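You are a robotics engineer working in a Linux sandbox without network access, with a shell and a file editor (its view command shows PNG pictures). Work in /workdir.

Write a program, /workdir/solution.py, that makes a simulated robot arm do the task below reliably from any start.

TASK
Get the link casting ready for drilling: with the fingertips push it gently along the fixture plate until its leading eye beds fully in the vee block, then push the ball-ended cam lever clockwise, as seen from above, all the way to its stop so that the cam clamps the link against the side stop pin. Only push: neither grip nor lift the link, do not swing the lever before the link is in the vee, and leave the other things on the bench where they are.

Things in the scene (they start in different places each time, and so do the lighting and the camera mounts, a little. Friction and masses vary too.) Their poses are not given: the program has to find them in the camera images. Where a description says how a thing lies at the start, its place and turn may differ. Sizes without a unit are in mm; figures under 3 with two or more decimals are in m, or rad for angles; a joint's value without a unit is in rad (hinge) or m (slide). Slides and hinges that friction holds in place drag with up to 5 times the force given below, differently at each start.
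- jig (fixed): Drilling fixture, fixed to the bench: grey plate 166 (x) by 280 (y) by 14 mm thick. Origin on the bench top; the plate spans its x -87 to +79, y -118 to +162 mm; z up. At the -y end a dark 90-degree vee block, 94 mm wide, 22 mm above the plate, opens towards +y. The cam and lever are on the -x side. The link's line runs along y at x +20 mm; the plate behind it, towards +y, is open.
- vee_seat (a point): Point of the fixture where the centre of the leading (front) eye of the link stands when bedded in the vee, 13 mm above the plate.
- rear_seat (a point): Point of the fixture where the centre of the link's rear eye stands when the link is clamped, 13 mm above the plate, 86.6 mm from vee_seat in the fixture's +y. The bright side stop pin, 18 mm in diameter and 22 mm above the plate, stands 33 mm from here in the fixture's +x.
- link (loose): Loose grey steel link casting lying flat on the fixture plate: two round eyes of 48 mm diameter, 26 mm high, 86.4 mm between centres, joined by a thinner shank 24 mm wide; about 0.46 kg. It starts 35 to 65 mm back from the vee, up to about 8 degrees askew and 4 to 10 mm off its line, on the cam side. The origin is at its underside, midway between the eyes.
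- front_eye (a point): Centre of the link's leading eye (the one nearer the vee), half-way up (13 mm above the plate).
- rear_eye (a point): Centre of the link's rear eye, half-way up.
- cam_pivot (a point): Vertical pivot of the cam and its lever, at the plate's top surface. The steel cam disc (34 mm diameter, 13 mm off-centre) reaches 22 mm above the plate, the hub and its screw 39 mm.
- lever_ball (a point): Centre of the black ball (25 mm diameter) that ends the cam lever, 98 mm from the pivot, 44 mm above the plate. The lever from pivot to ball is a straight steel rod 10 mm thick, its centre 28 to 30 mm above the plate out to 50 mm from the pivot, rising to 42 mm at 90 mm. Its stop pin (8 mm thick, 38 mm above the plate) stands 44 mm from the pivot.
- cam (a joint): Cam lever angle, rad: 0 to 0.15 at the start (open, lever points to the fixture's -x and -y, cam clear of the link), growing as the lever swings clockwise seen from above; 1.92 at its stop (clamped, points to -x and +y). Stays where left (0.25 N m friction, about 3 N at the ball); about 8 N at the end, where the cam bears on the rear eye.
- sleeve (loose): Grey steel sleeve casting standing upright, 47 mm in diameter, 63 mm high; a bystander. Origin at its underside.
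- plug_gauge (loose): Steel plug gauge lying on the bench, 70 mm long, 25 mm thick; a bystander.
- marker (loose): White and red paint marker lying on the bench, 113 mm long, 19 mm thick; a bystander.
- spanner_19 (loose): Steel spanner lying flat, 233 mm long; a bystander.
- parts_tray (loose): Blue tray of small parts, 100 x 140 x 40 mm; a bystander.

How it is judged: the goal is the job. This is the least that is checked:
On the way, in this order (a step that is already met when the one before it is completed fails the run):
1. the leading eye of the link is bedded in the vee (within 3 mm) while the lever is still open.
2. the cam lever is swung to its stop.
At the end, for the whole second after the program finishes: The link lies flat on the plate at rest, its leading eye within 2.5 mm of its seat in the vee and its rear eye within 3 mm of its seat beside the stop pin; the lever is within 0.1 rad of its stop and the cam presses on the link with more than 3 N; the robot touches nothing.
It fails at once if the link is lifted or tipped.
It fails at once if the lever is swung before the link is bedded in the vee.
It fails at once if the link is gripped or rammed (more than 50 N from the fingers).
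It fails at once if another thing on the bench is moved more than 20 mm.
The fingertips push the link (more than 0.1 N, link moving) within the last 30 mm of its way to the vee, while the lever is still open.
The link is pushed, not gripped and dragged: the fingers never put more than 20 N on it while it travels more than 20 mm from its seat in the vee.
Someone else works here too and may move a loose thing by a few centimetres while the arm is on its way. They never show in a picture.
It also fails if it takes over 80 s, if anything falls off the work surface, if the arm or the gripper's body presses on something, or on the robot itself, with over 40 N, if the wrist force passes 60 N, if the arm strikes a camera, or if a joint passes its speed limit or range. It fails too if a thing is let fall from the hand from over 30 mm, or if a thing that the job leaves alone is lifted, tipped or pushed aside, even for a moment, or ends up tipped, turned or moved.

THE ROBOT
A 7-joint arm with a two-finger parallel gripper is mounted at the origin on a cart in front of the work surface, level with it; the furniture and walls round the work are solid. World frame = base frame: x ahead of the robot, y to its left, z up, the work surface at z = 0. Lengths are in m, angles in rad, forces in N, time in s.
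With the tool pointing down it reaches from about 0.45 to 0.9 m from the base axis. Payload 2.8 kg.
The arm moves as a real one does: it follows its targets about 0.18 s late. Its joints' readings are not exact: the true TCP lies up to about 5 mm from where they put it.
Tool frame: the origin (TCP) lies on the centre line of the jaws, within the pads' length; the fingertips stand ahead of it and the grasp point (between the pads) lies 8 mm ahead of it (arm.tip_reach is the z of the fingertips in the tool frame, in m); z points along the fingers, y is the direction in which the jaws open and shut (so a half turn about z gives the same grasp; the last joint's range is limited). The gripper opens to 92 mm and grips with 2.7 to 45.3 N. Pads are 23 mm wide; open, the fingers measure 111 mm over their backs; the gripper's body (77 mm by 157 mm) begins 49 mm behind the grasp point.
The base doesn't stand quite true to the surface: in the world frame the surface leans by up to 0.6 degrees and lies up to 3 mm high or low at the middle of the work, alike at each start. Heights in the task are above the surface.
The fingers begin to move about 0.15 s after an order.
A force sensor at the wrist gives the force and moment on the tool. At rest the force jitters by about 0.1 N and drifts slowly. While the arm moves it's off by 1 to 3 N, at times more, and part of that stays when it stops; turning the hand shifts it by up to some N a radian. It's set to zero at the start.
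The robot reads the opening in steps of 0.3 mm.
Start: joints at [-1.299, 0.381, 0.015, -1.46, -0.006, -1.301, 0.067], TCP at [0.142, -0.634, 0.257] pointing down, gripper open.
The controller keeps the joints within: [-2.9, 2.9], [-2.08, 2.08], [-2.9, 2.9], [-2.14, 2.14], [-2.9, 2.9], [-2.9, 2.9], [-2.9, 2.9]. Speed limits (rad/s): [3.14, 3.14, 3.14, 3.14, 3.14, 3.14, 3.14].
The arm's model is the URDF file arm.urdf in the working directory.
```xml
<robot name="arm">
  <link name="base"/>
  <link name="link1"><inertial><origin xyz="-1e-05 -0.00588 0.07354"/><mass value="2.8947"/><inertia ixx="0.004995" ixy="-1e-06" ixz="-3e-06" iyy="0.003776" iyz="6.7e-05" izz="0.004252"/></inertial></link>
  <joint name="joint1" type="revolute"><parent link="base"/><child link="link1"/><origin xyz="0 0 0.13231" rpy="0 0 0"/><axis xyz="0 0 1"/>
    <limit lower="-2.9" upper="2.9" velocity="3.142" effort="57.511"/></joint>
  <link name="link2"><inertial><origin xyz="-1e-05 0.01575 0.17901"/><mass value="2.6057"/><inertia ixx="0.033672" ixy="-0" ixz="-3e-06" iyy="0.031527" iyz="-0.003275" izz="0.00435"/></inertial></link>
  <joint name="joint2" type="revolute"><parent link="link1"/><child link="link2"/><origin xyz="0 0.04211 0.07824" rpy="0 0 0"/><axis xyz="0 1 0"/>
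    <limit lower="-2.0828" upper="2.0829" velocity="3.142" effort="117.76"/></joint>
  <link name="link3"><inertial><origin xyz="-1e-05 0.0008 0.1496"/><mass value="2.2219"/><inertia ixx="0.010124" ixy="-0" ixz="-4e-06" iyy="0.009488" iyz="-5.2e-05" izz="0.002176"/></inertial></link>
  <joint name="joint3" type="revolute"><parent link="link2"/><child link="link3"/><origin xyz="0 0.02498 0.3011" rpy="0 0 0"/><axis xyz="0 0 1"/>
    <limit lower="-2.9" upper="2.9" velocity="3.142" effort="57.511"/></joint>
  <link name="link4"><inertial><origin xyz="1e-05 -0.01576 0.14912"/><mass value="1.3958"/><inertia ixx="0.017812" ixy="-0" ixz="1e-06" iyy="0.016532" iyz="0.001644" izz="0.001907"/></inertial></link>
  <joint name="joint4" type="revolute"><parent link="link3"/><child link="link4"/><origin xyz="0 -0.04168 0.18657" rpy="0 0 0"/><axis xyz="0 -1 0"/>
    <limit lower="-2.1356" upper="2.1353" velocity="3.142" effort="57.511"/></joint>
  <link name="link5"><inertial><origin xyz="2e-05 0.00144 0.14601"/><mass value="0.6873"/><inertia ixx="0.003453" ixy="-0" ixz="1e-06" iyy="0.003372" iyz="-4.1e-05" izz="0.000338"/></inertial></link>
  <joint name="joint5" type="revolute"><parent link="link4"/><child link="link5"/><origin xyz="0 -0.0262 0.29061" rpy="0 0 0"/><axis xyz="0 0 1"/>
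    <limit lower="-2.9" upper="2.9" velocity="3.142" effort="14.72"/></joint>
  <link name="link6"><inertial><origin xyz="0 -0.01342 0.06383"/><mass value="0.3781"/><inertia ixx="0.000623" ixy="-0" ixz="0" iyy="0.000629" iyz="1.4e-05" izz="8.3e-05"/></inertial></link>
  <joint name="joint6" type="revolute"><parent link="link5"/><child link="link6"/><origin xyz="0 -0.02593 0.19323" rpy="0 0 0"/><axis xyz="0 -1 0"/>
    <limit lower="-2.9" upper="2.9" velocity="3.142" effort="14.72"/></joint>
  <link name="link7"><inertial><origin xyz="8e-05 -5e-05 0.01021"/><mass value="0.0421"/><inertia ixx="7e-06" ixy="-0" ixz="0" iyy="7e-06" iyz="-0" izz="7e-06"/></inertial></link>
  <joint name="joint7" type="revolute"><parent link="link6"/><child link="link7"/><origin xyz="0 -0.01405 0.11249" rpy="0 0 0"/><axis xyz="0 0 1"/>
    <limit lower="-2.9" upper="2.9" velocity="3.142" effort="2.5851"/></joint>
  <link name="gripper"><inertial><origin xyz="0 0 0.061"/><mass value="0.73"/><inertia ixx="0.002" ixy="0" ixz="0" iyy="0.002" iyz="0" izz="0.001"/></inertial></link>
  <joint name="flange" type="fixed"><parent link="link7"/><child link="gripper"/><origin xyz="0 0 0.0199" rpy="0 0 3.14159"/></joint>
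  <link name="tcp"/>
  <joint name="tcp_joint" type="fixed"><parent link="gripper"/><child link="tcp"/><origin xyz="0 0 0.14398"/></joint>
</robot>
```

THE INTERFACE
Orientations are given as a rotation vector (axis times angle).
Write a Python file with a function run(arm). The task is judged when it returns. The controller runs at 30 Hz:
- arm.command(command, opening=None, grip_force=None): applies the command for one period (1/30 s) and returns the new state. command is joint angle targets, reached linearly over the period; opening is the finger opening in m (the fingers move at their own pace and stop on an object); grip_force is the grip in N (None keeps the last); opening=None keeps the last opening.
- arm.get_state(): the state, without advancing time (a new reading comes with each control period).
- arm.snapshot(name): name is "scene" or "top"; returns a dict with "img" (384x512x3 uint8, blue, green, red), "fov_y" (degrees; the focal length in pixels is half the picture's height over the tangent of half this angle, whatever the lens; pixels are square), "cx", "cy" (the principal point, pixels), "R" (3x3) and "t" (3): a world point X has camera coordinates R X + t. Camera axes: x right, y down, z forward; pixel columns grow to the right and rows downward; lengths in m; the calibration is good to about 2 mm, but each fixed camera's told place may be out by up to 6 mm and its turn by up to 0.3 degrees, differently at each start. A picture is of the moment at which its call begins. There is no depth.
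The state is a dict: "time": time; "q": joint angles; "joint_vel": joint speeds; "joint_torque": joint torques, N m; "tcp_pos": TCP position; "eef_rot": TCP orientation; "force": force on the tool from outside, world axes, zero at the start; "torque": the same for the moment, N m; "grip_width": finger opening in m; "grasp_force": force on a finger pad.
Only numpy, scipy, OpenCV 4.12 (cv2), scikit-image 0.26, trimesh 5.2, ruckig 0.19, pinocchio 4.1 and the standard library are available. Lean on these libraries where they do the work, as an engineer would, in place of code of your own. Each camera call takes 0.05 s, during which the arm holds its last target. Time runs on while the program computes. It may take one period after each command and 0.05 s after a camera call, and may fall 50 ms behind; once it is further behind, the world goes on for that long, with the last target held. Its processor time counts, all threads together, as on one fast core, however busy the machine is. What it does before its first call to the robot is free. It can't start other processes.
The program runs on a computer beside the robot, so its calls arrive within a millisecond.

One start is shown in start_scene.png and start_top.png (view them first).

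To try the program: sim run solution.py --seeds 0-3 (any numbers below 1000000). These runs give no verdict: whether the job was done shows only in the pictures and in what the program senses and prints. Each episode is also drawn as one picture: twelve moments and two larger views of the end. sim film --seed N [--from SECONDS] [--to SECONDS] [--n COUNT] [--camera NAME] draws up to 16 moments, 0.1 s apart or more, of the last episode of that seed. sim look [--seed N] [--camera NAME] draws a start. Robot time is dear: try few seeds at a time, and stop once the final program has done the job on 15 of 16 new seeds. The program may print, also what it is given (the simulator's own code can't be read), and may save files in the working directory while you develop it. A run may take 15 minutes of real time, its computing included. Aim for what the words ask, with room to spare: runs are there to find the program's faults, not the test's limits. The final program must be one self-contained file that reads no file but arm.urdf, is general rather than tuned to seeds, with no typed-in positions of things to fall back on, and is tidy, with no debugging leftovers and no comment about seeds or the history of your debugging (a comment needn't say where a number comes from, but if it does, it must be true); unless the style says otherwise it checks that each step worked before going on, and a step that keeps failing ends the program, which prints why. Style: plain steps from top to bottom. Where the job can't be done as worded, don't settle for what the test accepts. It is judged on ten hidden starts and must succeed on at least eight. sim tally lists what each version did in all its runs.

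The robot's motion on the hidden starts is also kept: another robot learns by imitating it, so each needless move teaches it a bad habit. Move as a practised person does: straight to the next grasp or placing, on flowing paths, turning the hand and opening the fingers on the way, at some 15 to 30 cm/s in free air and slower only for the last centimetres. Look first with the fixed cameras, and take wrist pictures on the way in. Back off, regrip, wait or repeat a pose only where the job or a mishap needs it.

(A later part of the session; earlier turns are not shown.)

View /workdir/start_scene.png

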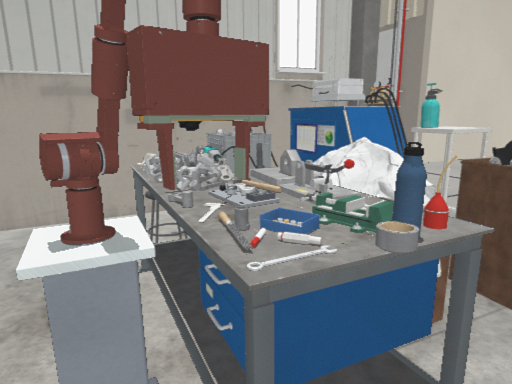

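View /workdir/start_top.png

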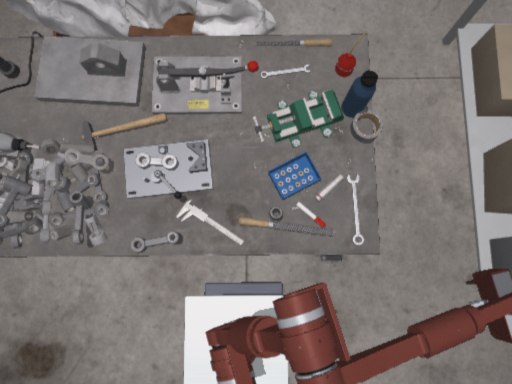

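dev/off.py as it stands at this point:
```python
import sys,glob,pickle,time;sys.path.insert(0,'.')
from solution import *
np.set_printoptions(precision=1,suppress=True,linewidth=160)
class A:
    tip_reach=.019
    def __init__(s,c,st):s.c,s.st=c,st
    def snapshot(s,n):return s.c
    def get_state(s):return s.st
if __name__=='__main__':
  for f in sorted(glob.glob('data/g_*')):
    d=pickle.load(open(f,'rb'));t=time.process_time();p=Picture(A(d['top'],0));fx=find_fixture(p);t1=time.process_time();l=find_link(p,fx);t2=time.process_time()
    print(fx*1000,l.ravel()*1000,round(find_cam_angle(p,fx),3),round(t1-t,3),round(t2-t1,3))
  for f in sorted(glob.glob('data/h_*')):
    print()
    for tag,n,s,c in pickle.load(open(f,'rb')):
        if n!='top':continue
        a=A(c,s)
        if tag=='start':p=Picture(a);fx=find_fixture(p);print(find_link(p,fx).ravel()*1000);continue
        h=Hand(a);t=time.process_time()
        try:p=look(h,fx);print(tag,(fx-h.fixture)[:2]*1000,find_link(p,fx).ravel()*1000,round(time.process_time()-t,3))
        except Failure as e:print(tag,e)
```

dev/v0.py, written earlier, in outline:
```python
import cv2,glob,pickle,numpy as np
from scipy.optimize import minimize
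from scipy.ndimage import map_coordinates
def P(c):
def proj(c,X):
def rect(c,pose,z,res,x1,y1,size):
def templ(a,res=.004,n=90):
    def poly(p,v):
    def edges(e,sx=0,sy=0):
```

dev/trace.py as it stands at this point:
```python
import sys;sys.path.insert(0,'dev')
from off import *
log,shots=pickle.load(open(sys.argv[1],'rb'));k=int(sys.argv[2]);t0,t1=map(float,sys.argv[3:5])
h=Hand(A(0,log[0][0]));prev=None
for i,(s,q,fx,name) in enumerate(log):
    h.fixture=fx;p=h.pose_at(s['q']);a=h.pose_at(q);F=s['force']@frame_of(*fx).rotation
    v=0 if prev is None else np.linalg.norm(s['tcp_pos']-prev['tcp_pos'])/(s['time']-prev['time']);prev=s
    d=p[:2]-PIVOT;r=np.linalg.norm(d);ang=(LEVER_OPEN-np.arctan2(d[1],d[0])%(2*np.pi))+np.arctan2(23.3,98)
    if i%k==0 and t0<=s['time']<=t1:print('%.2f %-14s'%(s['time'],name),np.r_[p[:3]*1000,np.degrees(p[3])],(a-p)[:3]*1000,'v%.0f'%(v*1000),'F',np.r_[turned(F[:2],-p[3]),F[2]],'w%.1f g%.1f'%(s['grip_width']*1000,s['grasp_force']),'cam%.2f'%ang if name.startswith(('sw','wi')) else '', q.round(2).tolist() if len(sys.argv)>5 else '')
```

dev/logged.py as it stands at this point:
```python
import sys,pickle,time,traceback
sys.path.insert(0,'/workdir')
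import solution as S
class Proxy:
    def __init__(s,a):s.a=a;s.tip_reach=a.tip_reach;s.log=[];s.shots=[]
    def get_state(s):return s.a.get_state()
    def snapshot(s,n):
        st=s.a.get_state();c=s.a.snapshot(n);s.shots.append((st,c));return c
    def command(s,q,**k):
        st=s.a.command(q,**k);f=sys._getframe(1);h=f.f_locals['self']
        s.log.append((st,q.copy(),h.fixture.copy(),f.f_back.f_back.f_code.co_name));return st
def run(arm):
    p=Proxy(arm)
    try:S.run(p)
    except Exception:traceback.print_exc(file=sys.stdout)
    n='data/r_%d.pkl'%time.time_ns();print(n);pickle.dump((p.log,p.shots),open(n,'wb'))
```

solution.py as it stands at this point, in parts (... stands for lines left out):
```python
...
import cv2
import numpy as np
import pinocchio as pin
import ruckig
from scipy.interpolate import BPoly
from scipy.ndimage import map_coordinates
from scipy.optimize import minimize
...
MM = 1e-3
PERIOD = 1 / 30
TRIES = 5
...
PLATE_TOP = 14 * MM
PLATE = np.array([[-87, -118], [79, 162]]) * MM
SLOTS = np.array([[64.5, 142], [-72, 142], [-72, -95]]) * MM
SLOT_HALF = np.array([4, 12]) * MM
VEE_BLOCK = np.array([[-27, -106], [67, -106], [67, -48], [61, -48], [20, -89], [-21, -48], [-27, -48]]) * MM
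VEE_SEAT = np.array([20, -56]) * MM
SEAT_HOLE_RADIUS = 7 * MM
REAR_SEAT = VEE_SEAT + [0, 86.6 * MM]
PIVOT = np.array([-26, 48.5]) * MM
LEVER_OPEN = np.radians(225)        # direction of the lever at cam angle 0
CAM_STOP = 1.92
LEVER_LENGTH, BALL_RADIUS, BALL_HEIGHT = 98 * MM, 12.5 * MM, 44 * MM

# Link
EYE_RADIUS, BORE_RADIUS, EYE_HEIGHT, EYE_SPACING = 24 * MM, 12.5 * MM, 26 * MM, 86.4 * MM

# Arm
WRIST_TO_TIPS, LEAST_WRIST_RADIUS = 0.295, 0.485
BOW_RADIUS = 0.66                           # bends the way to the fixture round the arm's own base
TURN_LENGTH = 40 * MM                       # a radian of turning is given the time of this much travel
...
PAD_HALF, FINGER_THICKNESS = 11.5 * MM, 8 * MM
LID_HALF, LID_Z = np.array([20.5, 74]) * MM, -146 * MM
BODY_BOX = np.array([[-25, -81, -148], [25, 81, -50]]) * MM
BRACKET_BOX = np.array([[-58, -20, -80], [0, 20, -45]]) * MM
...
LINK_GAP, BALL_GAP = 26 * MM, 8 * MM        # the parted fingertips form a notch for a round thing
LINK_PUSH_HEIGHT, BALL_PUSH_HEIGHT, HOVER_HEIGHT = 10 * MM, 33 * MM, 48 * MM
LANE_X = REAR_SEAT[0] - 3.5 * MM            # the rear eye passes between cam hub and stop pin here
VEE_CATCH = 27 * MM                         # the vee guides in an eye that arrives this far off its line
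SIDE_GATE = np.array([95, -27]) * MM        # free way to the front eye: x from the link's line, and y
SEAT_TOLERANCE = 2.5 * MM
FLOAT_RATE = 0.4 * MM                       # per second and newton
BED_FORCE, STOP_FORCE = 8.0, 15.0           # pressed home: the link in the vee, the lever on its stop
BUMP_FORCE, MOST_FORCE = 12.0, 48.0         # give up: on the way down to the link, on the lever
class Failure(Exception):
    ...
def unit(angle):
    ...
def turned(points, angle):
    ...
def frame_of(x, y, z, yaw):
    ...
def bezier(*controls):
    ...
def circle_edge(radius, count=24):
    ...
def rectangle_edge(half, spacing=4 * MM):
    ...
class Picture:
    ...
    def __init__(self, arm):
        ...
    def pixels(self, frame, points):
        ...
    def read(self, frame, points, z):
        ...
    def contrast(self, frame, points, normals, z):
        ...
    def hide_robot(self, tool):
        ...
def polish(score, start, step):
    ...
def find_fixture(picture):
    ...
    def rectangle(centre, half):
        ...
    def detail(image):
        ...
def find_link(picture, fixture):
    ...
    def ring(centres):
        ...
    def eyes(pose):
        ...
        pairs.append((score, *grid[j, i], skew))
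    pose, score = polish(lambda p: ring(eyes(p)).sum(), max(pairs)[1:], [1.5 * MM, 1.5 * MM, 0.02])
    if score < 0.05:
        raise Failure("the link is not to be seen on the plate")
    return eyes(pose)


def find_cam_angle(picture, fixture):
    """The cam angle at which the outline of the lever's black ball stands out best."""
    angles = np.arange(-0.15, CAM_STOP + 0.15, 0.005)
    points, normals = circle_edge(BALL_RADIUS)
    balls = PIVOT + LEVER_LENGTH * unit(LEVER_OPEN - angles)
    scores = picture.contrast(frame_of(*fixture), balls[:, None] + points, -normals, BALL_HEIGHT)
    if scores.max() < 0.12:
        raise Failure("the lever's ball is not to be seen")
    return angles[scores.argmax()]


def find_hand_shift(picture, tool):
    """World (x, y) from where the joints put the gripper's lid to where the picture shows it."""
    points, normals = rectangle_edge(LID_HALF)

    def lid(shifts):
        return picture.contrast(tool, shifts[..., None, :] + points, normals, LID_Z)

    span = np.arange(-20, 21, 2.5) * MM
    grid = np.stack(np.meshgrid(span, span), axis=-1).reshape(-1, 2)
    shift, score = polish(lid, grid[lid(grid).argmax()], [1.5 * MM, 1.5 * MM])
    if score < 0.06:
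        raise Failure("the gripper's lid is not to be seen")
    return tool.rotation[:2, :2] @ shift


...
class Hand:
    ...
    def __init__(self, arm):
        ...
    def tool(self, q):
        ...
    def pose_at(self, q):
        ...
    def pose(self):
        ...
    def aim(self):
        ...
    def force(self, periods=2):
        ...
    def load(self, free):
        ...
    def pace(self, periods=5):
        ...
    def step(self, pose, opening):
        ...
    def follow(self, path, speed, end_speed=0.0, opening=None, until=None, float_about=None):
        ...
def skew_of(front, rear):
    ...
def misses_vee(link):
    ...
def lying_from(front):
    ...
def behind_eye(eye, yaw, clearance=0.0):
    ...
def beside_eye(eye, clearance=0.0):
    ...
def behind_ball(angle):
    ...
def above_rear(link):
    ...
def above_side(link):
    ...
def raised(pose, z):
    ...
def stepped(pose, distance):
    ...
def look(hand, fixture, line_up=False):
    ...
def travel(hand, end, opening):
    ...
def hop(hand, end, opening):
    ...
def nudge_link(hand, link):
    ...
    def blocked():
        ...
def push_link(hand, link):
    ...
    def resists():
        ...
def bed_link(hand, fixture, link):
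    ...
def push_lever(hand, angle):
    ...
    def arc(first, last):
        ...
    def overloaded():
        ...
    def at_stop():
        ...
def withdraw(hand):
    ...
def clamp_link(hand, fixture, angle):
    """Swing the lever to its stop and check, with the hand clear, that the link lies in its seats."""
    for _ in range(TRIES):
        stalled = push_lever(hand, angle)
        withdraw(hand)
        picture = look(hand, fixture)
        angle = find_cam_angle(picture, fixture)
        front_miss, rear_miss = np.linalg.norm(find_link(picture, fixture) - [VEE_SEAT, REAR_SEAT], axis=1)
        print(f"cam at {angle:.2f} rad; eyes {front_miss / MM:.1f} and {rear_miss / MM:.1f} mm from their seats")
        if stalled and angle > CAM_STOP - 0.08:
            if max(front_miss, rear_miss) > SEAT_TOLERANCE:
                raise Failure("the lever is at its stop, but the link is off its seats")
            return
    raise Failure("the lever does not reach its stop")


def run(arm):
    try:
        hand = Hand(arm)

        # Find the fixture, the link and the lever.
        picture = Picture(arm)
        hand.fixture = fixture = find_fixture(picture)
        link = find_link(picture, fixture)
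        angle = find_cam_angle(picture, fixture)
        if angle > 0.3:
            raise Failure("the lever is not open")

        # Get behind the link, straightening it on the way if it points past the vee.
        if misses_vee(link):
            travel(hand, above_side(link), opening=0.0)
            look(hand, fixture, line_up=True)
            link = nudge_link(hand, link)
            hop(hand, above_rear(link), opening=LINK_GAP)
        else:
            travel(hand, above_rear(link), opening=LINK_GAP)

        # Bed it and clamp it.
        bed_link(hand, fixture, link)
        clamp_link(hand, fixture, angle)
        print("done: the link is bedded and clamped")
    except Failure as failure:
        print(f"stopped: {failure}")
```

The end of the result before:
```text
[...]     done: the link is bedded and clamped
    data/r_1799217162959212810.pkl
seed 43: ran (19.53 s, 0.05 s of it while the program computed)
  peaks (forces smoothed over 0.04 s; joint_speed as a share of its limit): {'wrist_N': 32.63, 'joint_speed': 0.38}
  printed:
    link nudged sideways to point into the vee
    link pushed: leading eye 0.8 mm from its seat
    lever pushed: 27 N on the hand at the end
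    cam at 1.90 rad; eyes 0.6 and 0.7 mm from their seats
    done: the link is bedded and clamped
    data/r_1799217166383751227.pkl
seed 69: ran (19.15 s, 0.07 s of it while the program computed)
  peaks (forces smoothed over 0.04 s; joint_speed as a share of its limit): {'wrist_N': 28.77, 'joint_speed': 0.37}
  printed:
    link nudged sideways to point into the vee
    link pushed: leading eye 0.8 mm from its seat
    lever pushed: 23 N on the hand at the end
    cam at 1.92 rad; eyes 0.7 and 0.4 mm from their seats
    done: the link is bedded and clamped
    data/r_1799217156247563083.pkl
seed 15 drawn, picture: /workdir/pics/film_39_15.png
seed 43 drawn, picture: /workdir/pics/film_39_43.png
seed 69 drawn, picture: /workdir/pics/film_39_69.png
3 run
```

```bash
cd /workdir; cat > dev/ball.py <<'E'
import sys;sys.path.insert(0,'dev')
from off import *
from v0 import rect
c=pickle.load(open(sorted(glob.glob('data/g_*'))[2],'rb'))['top']
an=np.arange(-.15,2.07,.005);bp,bn=circle_edge(BALL_RADIUS);B=(PIVOT+LEVER_LENGTH*unit(LEVER_OPEN-an))[:,None]
def ev(name,p,fx,c):
    fr=frame_of(*fx);e=p.contrast(fr,B+bp,-bn,BALL_HEIGHT)
    inn=p.read(fr,B+.6*bp,BALL_HEIGHT);out=p.read(fr,B+1.4*bp,BALL_HEIGHT)
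    w=np.nan_to_num(1-inn/out).mean(1);o=[name]
    for s in(e,w):k=s.argmax();o.append('%.2f %.3f/%.3f'%(an[k],s[k],s[abs(an-an[k])>.15].max()))
    return e.max(),w.max(),' | '.join(o),rect(c,fx[[0,1,3]],.05,.001,.09,.2,(330,230))
R=[]
for s in range(11,71):
    c['img']=cv2.imread(f'data/looks/{s}.png');p=Picture(A(c,0));R.append(ev(str(s),p,find_fixture(p),c))
R.sort(key=lambda r:r[0]);[print(r[2]) for r in R[:8]];print(min(r[1] for r in R));cv2.imwrite('/tmp/a.png',np.hstack([r[3] for r in R[:5]]))
for f in sorted(glob.glob('data/r_*'))[9:]:
    log,sh=pickle.load(open(f,'rb'))
    if log[-1][3]!='withdraw':continue
    fx=find_fixture(Picture(A(sh[0][1],0)));h=Hand(A(sh[-1][1],sh[-1][0]));h.fixture=log[-1][2];print(ev(f[-10:-4],look(h,fx),fx,sh[-1][1])[2])
E
python3 dev/ball.py
```

View /tmp/a.png

```text
58 | 0.06 0.137/0.072 | 0.07 0.241/0.131
34 | 0.09 0.145/0.102 | 0.09 0.234/0.147
41 | 0.03 0.148/0.109 | 0.03 0.215/0.167
21 | 0.13 0.153/0.084 | 0.12 0.234/0.127
17 | 0.16 0.165/0.094 | 0.15 0.260/0.146
35 | 0.11 0.165/0.097 | 0.10 0.262/0.145
42 | -0.00 0.169/0.085 | -0.01 0.264/0.129
54 | 0.14 0.170/0.101 | 0.13 0.258/0.143
0.21484713
646069 | 1.90 0.241/0.063 | 1.89 0.353/0.134
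300799 | 1.91 0.236/0.046 | 1.89 0.436/0.094
479179 | 1.90 0.242/0.059 | 1.89 0.401/0.125
546787 | 1.91 0.281/0.106 | 1.91 0.439/0.222
189415 | 1.91 0.241/0.043 | 1.89 0.367/0.069
489796 | 1.90 0.299/0.040 | 1.89 0.473/0.069
000062 | 1.90 0.215/0.065 | 1.89 0.337/0.088
229940 | 1.89 0.211/0.054 | 1.88 0.441/0.141
263864 | 1.90 0.278/0.104 | 1.88 0.450/0.199
550710 | 1.90 0.206/0.041 | 1.89 0.322/0.077
896752 | 1.90 0.195/0.047 | 1.90 0.341/0.112
215107 | 1.90 0.259/0.047 | 1.90 0.485/0.127
967696 | 1.91 0.209/0.048 | 1.88 0.433/0.129
979380 | 1.90 0.216/0.059 | 1.87 0.345/0.106
476239 | 1.88 0.206/0.064 | 1.88 0.426/0.152
563083 | 1.92 0.194/0.089 | 1.88 0.319/0.122
212810 | 1.90 0.219/0.055 | 1.89 0.333/0.072
751227 | 1.90 0.260/0.055 | 1.89 0.446/0.116
```

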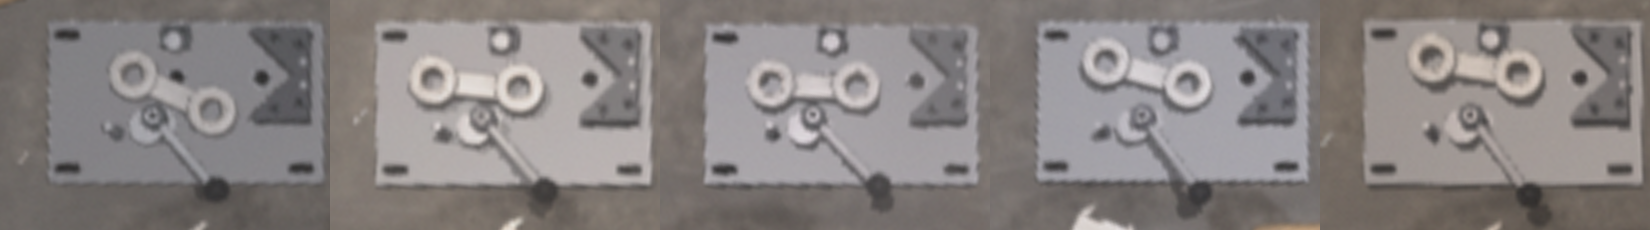

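```bash
cd /workdir; python3 - <<'E'
s=open('solution.py').read()
def rep(a,b):
    global s
    assert s.count(a)==1,a
    s=s.replace(a,b)
rep('''def find_cam_angle(picture, fixture):
    """The cam angle at which the outline of the lever's black ball stands out best."""
    angles = np.arange(-0.15, CAM_STOP + 0.15, 0.005)''','''def find_cam_angle(picture, fixture, most):
    """The cam angle, up to about `most`, at which the outline of the lever's black ball stands out best."""
    angles = np.arange(-0.15, most + 0.15, 0.005)''')
rep('''scores.max() < 0.12:
        raise Failure("the lever's ball is not to be seen")''','''scores.max() < 0.07:
        raise Failure("the lever's ball is not to be seen where it should be")''')
rep('''        angle = find_cam_angle(picture, fixture)
        if angle > 0.3:
            raise Failure("the lever is not open")
''','''        angle = find_cam_angle(picture, fixture, most=CAM_OPEN)
''')
rep("angle = find_cam_angle(picture, fixture)\n","angle = find_cam_angle(picture, fixture, most=CAM_STOP)\n")
rep("CAM_STOP = 1.92","CAM_OPEN, CAM_STOP = 0.15, 1.92")
rep("# Find the fixture, the link and the lever.","# Find the fixture, the link and the open lever.")
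open('solution.py','w').write(s)
E
sim run solution.py --seeds 1000-1007
```

```text
seed 1000: ran (15.14 s, 0.34 s of it while the program computed)
  peaks (forces smoothed over 0.04 s; joint_speed as a share of its limit): {'wrist_N': 32.15, 'joint_speed': 0.38}
  printed:
    link pushed: leading eye 0.6 mm from its seat
    lever pushed: 23 N on the hand at the end
    cam at 1.90 rad; eyes 0.5 and 0.7 mm from their seats
    done: the link is bedded and clamped
seed 1001: ran (15.09 s, 0.16 s of it while the program computed)
  peaks (forces smoothed over 0.04 s; joint_speed as a share of its limit): {'wrist_N': 29.99, 'joint_speed': 0.37}
  printed:
    link pushed: leading eye 0.7 mm from its seat
    lever pushed: 26 N on the hand at the end
    cam at 1.91 rad; eyes 0.6 and 0.1 mm from their seats
    done: the link is bedded and clamped
seed 1002: ran (14.95 s, 0.28 s of it while the program computed)
  peaks (forces smoothed over 0.04 s; joint_speed as a share of its limit): {'wrist_N': 24.73, 'joint_speed': 0.33}
  printed:
    link pushed: leading eye 0.4 mm from its seat
    lever pushed: 17 N on the hand at the end
    cam at 1.91 rad; eyes 0.4 and 1.0 mm from their seats
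    done: the link is bedded and clamped
seed 1003: ran (15.5 s, 0.2 s of it while the program computed)
  peaks (forces smoothed over 0.04 s; joint_speed as a share of its limit): {'wrist_N': 28.65, 'joint_speed': 0.36}
  printed:
    link pushed: leading eye 0.5 mm from its seat
    lever pushed: 24 N on the hand at the end
    cam at 1.89 rad; eyes 0.5 and 0.6 mm from their seats
    done: the link is bedded and clamped
seed 1004: ran (15.25 s, 0.12 s of it while the program computed)
  peaks (forces smoothed over 0.04 s; joint_speed as a share of its limit): {'wrist_N': 25.15, 'joint_speed': 0.35}
  printed:
    link pushed: leading eye 1.1 mm from its seat
    lever pushed: 18 N on the hand at the end
    cam at 1.90 rad; eyes 0.5 and 0.2 mm from their seats
    done: the link is bedded and clamped
seed 1005: ran (31.2 s, 0.2 s of it while the program computed)
  peaks (forces smoothed over 0.04 s; joint_speed as a share of its limit): {'wrist_N': 32.11, 'joint_speed': 0.38}
  printed:
    link pushed: leading eye 0.9 mm from its seat
    lever pushed: 29 N on the hand at the end
    cam at 1.80 rad; eyes 0.6 and 0.8 mm from their seats
    lever pushed: 16 N on the hand at the end
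    cam at 1.80 rad; eyes 0.6 and 0.9 mm from their seats
    lever pushed: 16 N on the hand at the end
    cam at 1.80 rad; eyes 0.7 and 0.9 mm from their seats
    lever pushed: 15 N on the hand at the end
    cam at 1.80 rad; eyes 0.6 and 0.9 mm from their seats
    lever pushed: 16 N on the hand at the end
    cam at 1.80 rad; eyes 0.6 and 0.9 mm from their seats
    stopped: the lever does not reach its stop
seed 1006: ran (14.95 s, 0.08 s of it while the program computed)
  peaks (forces smoothed over 0.04 s; joint_speed as a share of its limit): {'wrist_N': 33.87, 'joint_speed': 0.38}
  printed:
    link pushed: leading eye 0.4 mm from its seat
    lever pushed: 26 N on the hand at the end
    cam at 1.90 rad; eyes 0.2 and 0.1 mm from their seats
    done: the link is bedded and clamped
seed 1007: ran (15.62 s, 0.18 s of it while the program computed)
  peaks (forces smoothed over 0.04 s; joint_speed as a share of its limit): {'wrist_N': 30.06, 'joint_speed': 0.41}
  printed:
    link pushed: leading eye 0.4 mm from its seat
    lever pushed: 24 N on the hand at the end
    cam at 1.91 rad; eyes 0.1 and 0.2 mm from their seats
    done: the link is bedded and clamped
seed 1000 drawn, picture: /workdir/pics/film_47_1000.png
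seed 1001 drawn, picture: /workdir/pics/film_47_1001.png
seed 1002 drawn, picture: /workdir/pics/film_47_1002.png
seed 1003 drawn, picture: /workdir/pics/film_47_1003.png
seed 1004 drawn, picture: /workdir/pics/film_47_1004.png
seed 1005 drawn, picture: /workdir/pics/film_47_1005.png
seed 1006 drawn, picture: /workdir/pics/film_47_1006.png
seed 1007 drawn, picture: /workdir/pics/film_47_1007.png
8 run
```

View /workdir/pics/film_47_1005.png

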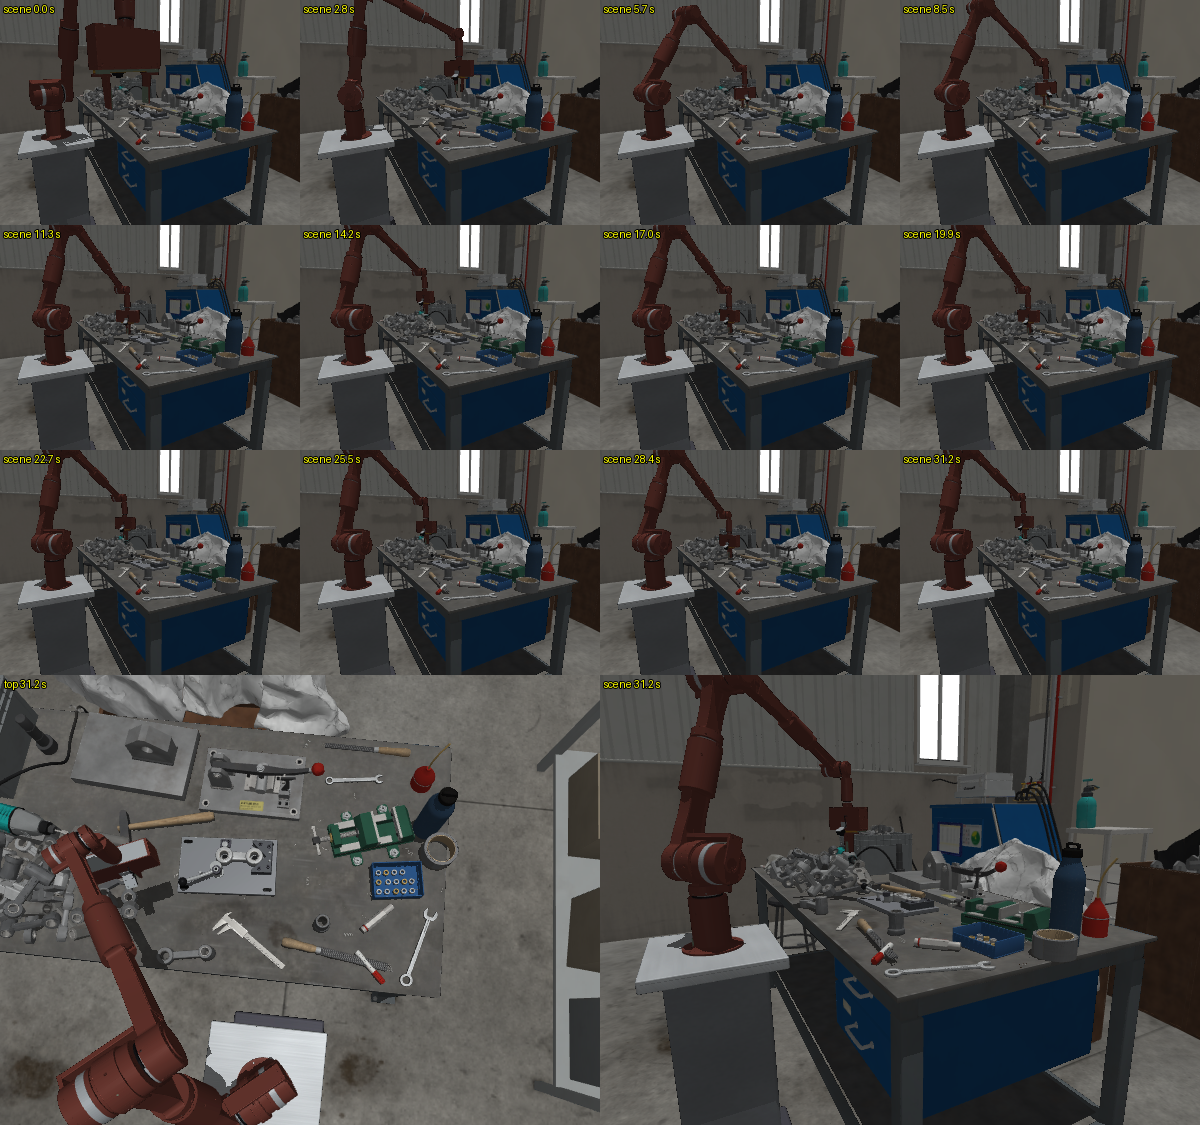

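```bash
cd /workdir; sed 's/^class Proxy/S.TRIES=2\nclass Proxy/' dev/logged.py > dev/logged2.py; sim run dev/logged2.py --seeds 1005; f=$(ls data/r_* | tail -1); python3 dev/trace.py $f 3 11.3 17.5 | awk 'NR<18||NR>45'; cat > dev/ball2.py <<'E'
import sys;sys.path.insert(0,'dev')
from off import *
from v0 import rect
ims=[]
for f in sorted(glob.glob('data/r_*'))[9:]:
    log,sh=pickle.load(open(f,'rb'))
    if log[-1][3]!='withdraw':continue
    fx=find_fixture(Picture(A(sh[0][1],0)));im=rect(sh[-1][1],fx[[0,1,3]],.058,.0003,-.025,.18,(330,290))
    b=PIVOT+LEVER_LENGTH*unit(LEVER_OPEN-CAM_STOP);cv2.circle(im,(int((.18-b[1])/.0003),int((-.025-b[0])/.0003)),42,(0,255,0),1);ims.append(im)
ims=ims[-15:];cv2.imwrite('/tmp/a.png',np.vstack([np.hstack(ims[i:i+5]) for i in(0,5,10)]))
E
python3 dev/ball2.py
```

View /tmp/a.png

```text
seed 1005: ran (19.44 s, 0.06 s of it while the program computed)
  peaks (forces smoothed over 0.04 s; joint_speed as a share of its limit): {'wrist_N': 31.91, 'joint_speed': 0.38}
  printed:
    link pushed: leading eye 0.9 mm from its seat
    lever pushed: 29 N on the hand at the end
    cam at 1.80 rad; eyes 0.6 and 0.8 mm from their seats
    lever pushed: 15 N on the hand at the end
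    cam at 1.80 rad; eyes 0.6 and 0.8 mm from their seats
    stopped: the lever does not reach its stop
    data/r_1799217396705770247.pkl
seed 1005 drawn, picture: /workdir/pics/film_48_1005.png
1 run
11.34 push_lever     [-115.1   99.4   33.9  -50.7] [17.  20.   2.8] v97 F [ -1.  -11.7   3.2] w8.1 g5.6  
11.44 push_lever     [-109.7  107.2   33.9  -55.3] [16.1 16.1  2.9] v92 F [  0.3 -11.6   2.7] w8.1 g5.5  
11.54 push_lever     [-104.8  113.3   33.9  -59.3] [13.1 11.6  3.1] v71 F [  1.  -10.    2.2] w8.1 g5.4  
11.64 push_lever     [-101.6  116.9   33.8  -61.8] [11.3  9.3  3.2] v40 F [  1.3 -10.6   2.3] w8.1 g5.4  
11.74 push_lever     [-99.5 119.   33.8 -63.3] [10.8  8.3  3.3] v26 F [  0.6 -11.    2.1] w8.1 g5.4  
11.84 push_lever     [-97.9 120.6  33.8 -64.5] [10.7  7.9  3.4] v21 F [  1.4 -11.    1.3] w8.1 g5.3  
11.94 push_lever     [-96.4 122.   33.8 -65.5] [10.7  7.6  3.5] v19 F [  0.7 -10.8   1.4] w8.1 g5.4  
12.04 push_lever     [-95.1 123.2  33.8 -66.5] [10.9  7.4  3.6] v17 F [  1.4 -11.    1.5] w8.1 g5.5  
12.14 push_lever     [-93.9 124.2  33.8 -67.5] [11.4  7.4  3.7] v15 F [  1.6 -11.7   2.1] w8.1 g5.9  
12.24 push_lever     [-93.  125.1  33.7 -68.4] [12.   7.5  3.8] v14 F [  2.  -13.1   3.5] w8.1 g6.6  
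12.34 push_lever     [-92.1 126.   33.7 -69.4] [12.8  7.7  4. ] v11 F [  2.1 -14.5   3.3] w8.1 g7.2  
12.44 push_lever     [-91.2 126.8  33.7 -70.3] [13.5  7.8  4.2] v12 F [  2.1 -15.6   4.5] w8.1 g7.9  
12.54 push_lever     [-90.4 127.6  33.7 -71.3] [14.3  8.   4.4] v12 F [  2.5 -17.6   5.7] w8.1 g8.6  
12.64 push_lever     [-89.5 128.3  33.7 -72.2] [15.1  8.1  4.7] v11 F [  3.1 -18.8   6.8] w8.1 g9.3  
12.74 push_lever     [-89.2 128.7  33.6 -73. ] [16.4  8.5  5. ] v2 F [  3.2 -22.7   9.8] w8.1 g11.0  
12.84 withdraw       [-89.2 128.9  33.6 -73.9] [17.6  8.9  5.3] v2 F [  3.6 -25.7  12.5] w8.1 g12.8 cam1.92 
12.94 withdraw       [-89.2 129.1  33.6 -74.7] [16.2  8.2  5.1] v1 F [  3.9 -28.8  14.1] w8.1 g14.0 cam1.92 
15.89 push_lever     [-106.7  112.3   34.2  -55.4] [ 9.   7.3 -1.2] v51 F [ 1.5 -1.5  0.9] w7.9 g0.0  
15.99 push_lever     [-101.3  115.8   33.3  -57.3] [ 7.6  7.5 -0.3] v67 F [1.1 0.2 0.7] w7.9 g0.0  
16.09 push_lever     [-96.1 120.1  33.  -59.8] [4.4 4.9 0. ] v66 F [1.1 0.5 1.2] w7.9 g0.0  
16.19 push_lever     [-92.6 122.9  33.  -61.9] [2.3 3.2 0.1] v33 F [0.5 0.7 0. ] w7.9 g0.0  
16.29 push_lever     [-90.8 124.6  33.  -63.2] [2.1 2.7 0.1] v22 F [ 1.9 -0.3 -0. ] w7.9 g0.0  
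16.39 push_lever     [-89.4 126.1  33.  -64.3] [2.2 2.4 0. ] v20 F [ 1.  -0.  -0.3] w7.9 g0.0  
16.49 push_lever     [-89.4 126.7  32.9 -65.2] [3.7 2.8 0.1] v11 F [ 1.4 -0.1 -0. ] w7.9 g0.0  
16.59 push_lever     [-89.1 127.1  32.7 -66.2] [5.  3.5 0.3] v4 F [ 1.4 -6.9  5.4] w7.9 g3.2  
16.69 push_lever     [-89.  127.4  32.6 -67.2] [6.5 4.3 0.6] v3 F [  1.7 -10.5   8.3] w7.9 g5.2  
16.79 withdraw       [-89.  127.6  32.6 -68.2] [7.4 4.7 0.9] v3 F [  1.6 -14.7  11. ] w7.9 g6.8 cam1.92 
16.89 withdraw       [-88.9 127.8  32.6 -69. ] [6.  3.9 0.8] v1 F [  1.2 -17.2  12.9] w7.9 g7.9 cam1.92 
16.99 withdraw       [-89.  127.8  32.6 -69.3] [0.2 1.  1. ] v0 F [  1.3 -16.5  13.1] w7.9 g7.7 cam1.92 
17.09 withdraw       [-89.1 127.8  32.8 -69.2] [-8.4 -2.7  7.8] v5 F [ 2.4 -7.7  4.9] w7.9 g3.6 cam1.92 
17.19 withdraw       [-89.6 126.8  36.2 -68.9] [-11.1  -0.7  22.3] v66 F [ 1.7 -0.9  0. ] w7.9 g0.0 cam1.91 
17.29 withdraw       [-95.8 124.8  48.3 -68.6] [-4.9  6.9 33. ] v164 F [ 1.3 -0.7 -0. ] w7.9 g0.0 cam1.85 
17.39 withdraw       [-100.2  126.7   65.4  -68.3] [ 1.1 14.8 38.7] v195 F [ 1.7 -1.4  0.1] w7.9 g0.0 cam1.83 
17.49 withdraw       [-99.9 133.6  86.8 -68.3] [ 3.6 21.6 38. ] v233 F [ 3.2  0.  -0.1] w7.9 g0.0 cam1.87
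```

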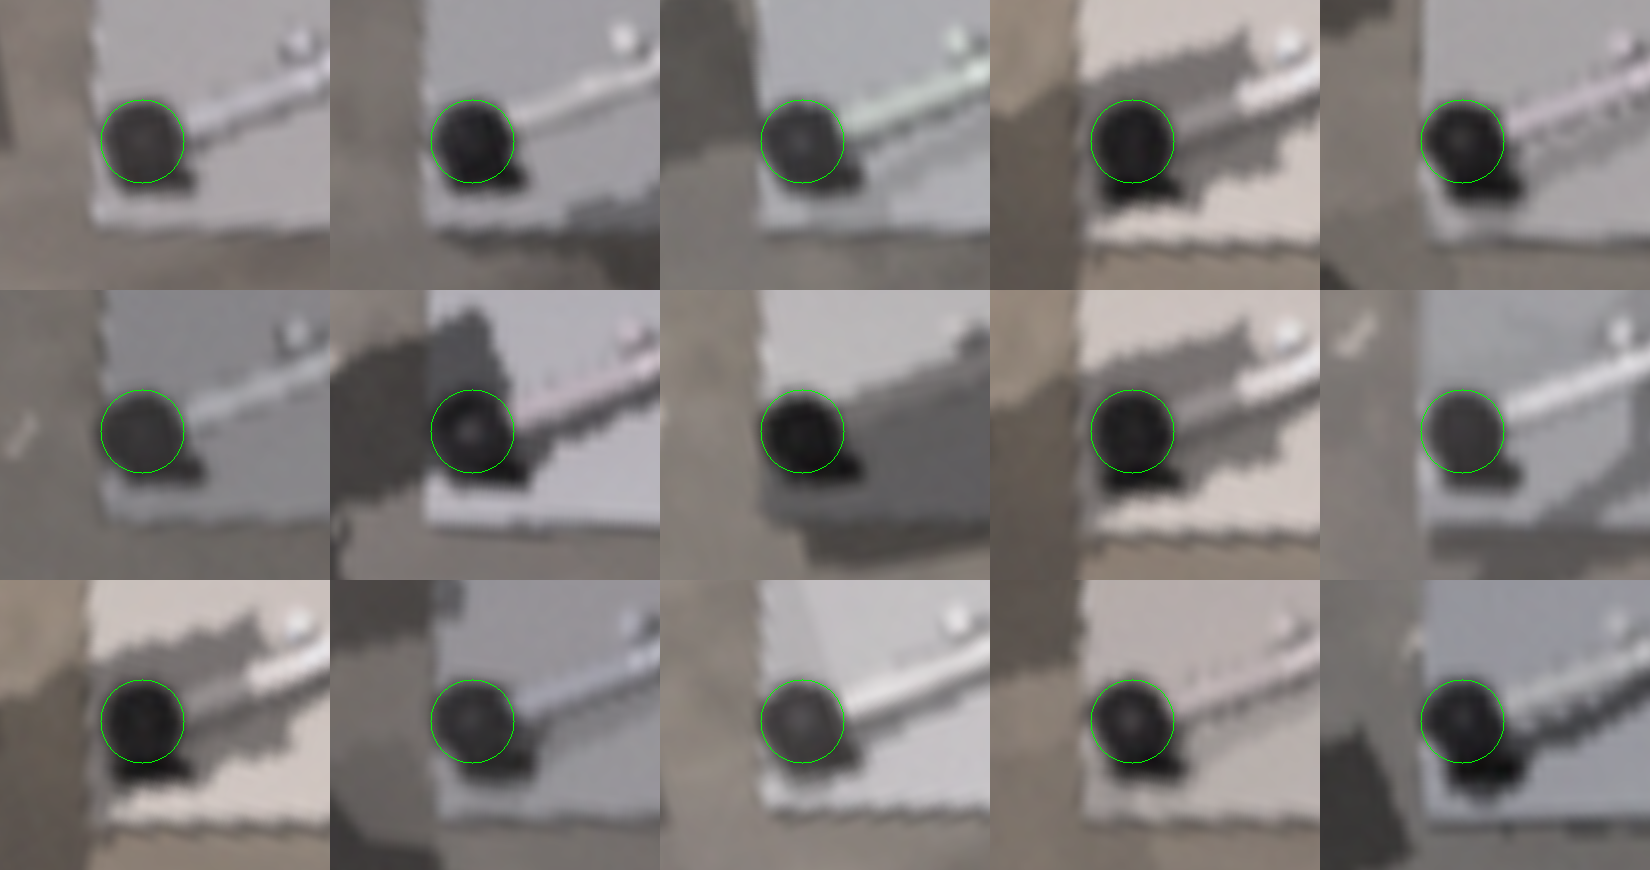

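```bash
cd /workdir; cat > dev/ball3.py <<'E'
import sys;sys.path.insert(0,'dev')
from off import *
np.set_printoptions(precision=2,linewidth=200)
c=pickle.load(open(sorted(glob.glob('data/g_*'))[2],'rb'))['top']
def ev(p,fx,most,half):
    an=np.arange(-.15,most+.15,.005);N=unit((LEVER_OPEN-an-np.pi/2)[:,None]+np.linspace(-half,half,21))
    s=p.contrast(frame_of(*fx),(PIVOT+LEVER_LENGTH*unit(LEVER_OPEN-an))[:,None]+BALL_RADIUS*N,-N,BALL_HEIGHT);k=s.argmax()
    return an[k],s[k],s[abs(an-an[k])>.09].max()/s[k]
S=[];E=[]
for s in range(11,71):
    c['img']=cv2.imread(f'data/looks/{s}.png');p=Picture(A(c,0));S.append((p,find_fixture(p)))
for f in sorted(glob.glob('data/r_*'))[9:]:
    log,sh=pickle.load(open(f,'rb'))
    if log[-1][3]!='withdraw':continue
    fx=find_fixture(Picture(A(sh[0][1],0)));h=Hand(A(sh[-1][1],sh[-1][0]));h.fixture=log[-1][2];E.append((look(h,fx),fx))
ref=np.array([ev(p,f,.15,3.0)[0] for p,f in S])
for half in(1.2,1.57,1.9,3):
    a=np.array([ev(p,f,.15,half) for p,f in S]);e=np.array([ev(p,f,1.92,half) for p,f in E])
    print(half,'start',a.min(0),a.max(0),'dev',(a[:,0]-ref).min().round(3),(a[:,0]-ref).max().round(3),'end',e.min(0),e.max(0))
E
python3 dev/ball3.py
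```

```text
1.2 start [-0.02  0.07  0.16] [0.16 0.27 0.68] dev -0.025 0.005 end [1.9  0.17 0.27] [1.92 0.37 0.69]
1.57 start [-0.02  0.09  0.18] [0.15 0.28 0.61] dev -0.025 0.005 end [1.9  0.18 0.31] [1.92 0.35 0.7 ]
1.9 start [-0.02  0.1   0.23] [0.15 0.27 0.67] dev -0.02 0.005 end [1.9  0.19 0.34] [1.92 0.34 0.68]
3 start [-0.01  0.14  0.19] [0.16 0.29 0.46] dev 0.0 0.0 end [1.8  0.19 0.37] [1.92 0.3  0.95]
```

```bash
cd /workdir; python3 - <<'E'
s=open('solution.py').read()
a=s.index("def find_cam_angle");b=s.index("def find_hand_shift")
s=s[:a]+'''def find_cam_angle(picture, fixture, most):
    """The cam angle, up to about `most`, at which the outline of the lever's black ball stands out best.

    The ball's trailing side is left out: at the stop it merges with a dark slot in the plate.
    """
    angles = np.arange(-0.15, most + 0.15, 0.005)
    directions = (LEVER_OPEN - angles)[:, None]
    normals = unit(directions - np.pi / 2 + np.linspace(-1.9, 1.9, 21))
    points = PIVOT + LEVER_LENGTH * unit(directions) + BALL_RADIUS * normals
    scores = picture.contrast(frame_of(*fixture), points, -normals, BALL_HEIGHT)
    if scores.max() < 0.05:
        raise Failure("the lever's ball is not to be seen where it should be")
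    return angles[scores.argmax()]


'''+s[b:]
open('solution.py','w').write(s)
E
sim run solution.py --seeds 2000-2007 | grep -v drawn
```

```text
seed 2000: ran (22.97 s, 0.06 s of it while the program computed)
  peaks (forces smoothed over 0.04 s; joint_speed as a share of its limit): {'wrist_N': 31.63, 'joint_speed': 0.42}
  printed:
    link nudged sideways to point into the vee
    link pushed: leading eye 76.2 mm from its seat
    link pushed: leading eye 1.4 mm from its seat
    lever pushed: 26 N on the hand at the end
    cam at 1.92 rad; eyes 0.9 and 0.8 mm from their seats
    done: the link is bedded and clamped
seed 2001: ran (15.24 s, 0.07 s of it while the program computed)
  peaks (forces smoothed over 0.04 s; joint_speed as a share of its limit): {'wrist_N': 30.3, 'joint_speed': 0.37}
  printed:
    link pushed: leading eye 0.6 mm from its seat
    lever pushed: 27 N on the hand at the end
    cam at 1.91 rad; eyes 0.2 and 0.5 mm from their seats
    done: the link is bedded and clamped
seed 2002: ran (14.93 s, 0.1 s of it while the program computed)
  peaks (forces smoothed over 0.04 s; joint_speed as a share of its limit): {'wrist_N': 27.88, 'joint_speed': 0.41}
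  printed:
    link pushed: leading eye 0.9 mm from its seat
    lever pushed: 23 N on the hand at the end
    cam at 1.91 rad; eyes 0.8 and 0.2 mm from their seats
    done: the link is bedded and clamped
seed 2003: ran (15.29 s, 0.09 s of it while the program computed)
  peaks (forces smoothed over 0.04 s; joint_speed as a share of its limit): {'wrist_N': 32.7, 'joint_speed': 0.35}
  printed:
    link pushed: leading eye 0.3 mm from its seat
    lever pushed: 29 N on the hand at the end
    cam at 1.91 rad; eyes 0.1 and 0.6 mm from their seats
    done: the link is bedded and clamped
seed 2004: ran (15.63 s, 0.1 s of it while the program computed)
  peaks (forces smoothed over 0.04 s; joint_speed as a share of its limit): {'wrist_N': 32.22, 'joint_speed': 0.37}
  printed:
    link pushed: leading eye 0.3 mm from its seat
    lever pushed: 27 N on the hand at the end
    cam at 1.91 rad; eyes 0.6 and 0.6 mm from their seats
    done: the link is bedded and clamped
seed 2005: ran (15.83 s, 0.13 s of it while the program computed)
  peaks (forces smoothed over 0.04 s; joint_speed as a share of its limit): {'wrist_N': 30.57, 'joint_speed': 0.37}
  printed:
    link pushed: leading eye 0.1 mm from its seat
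    lever pushed: 26 N on the hand at the end
    cam at 1.91 rad; eyes 0.1 and 0.2 mm from their seats
    done: the link is bedded and clamped
seed 2006: ran (15.17 s)
  peaks (forces smoothed over 0.04 s; joint_speed as a share of its limit): {'wrist_N': 27.82, 'joint_speed': 0.33}
  printed:
    link pushed: leading eye 0.1 mm from its seat
    lever pushed: 23 N on the hand at the end
    cam at 1.91 rad; eyes 0.1 and 0.2 mm from their seats
    done: the link is bedded and clamped
seed 2007: ran (15.47 s, 0.07 s of it while the program computed)
  peaks (forces smoothed over 0.04 s; joint_speed as a share of its limit): {'wrist_N': 29.19, 'joint_speed': 0.41}
  printed:
    link pushed: leading eye 1.1 mm from its seat
    lever pushed: 25 N on the hand at the end
    cam at 1.91 rad; eyes 0.9 and 0.9 mm from their seats
    done: the link is bedded and clamped
8 run
```

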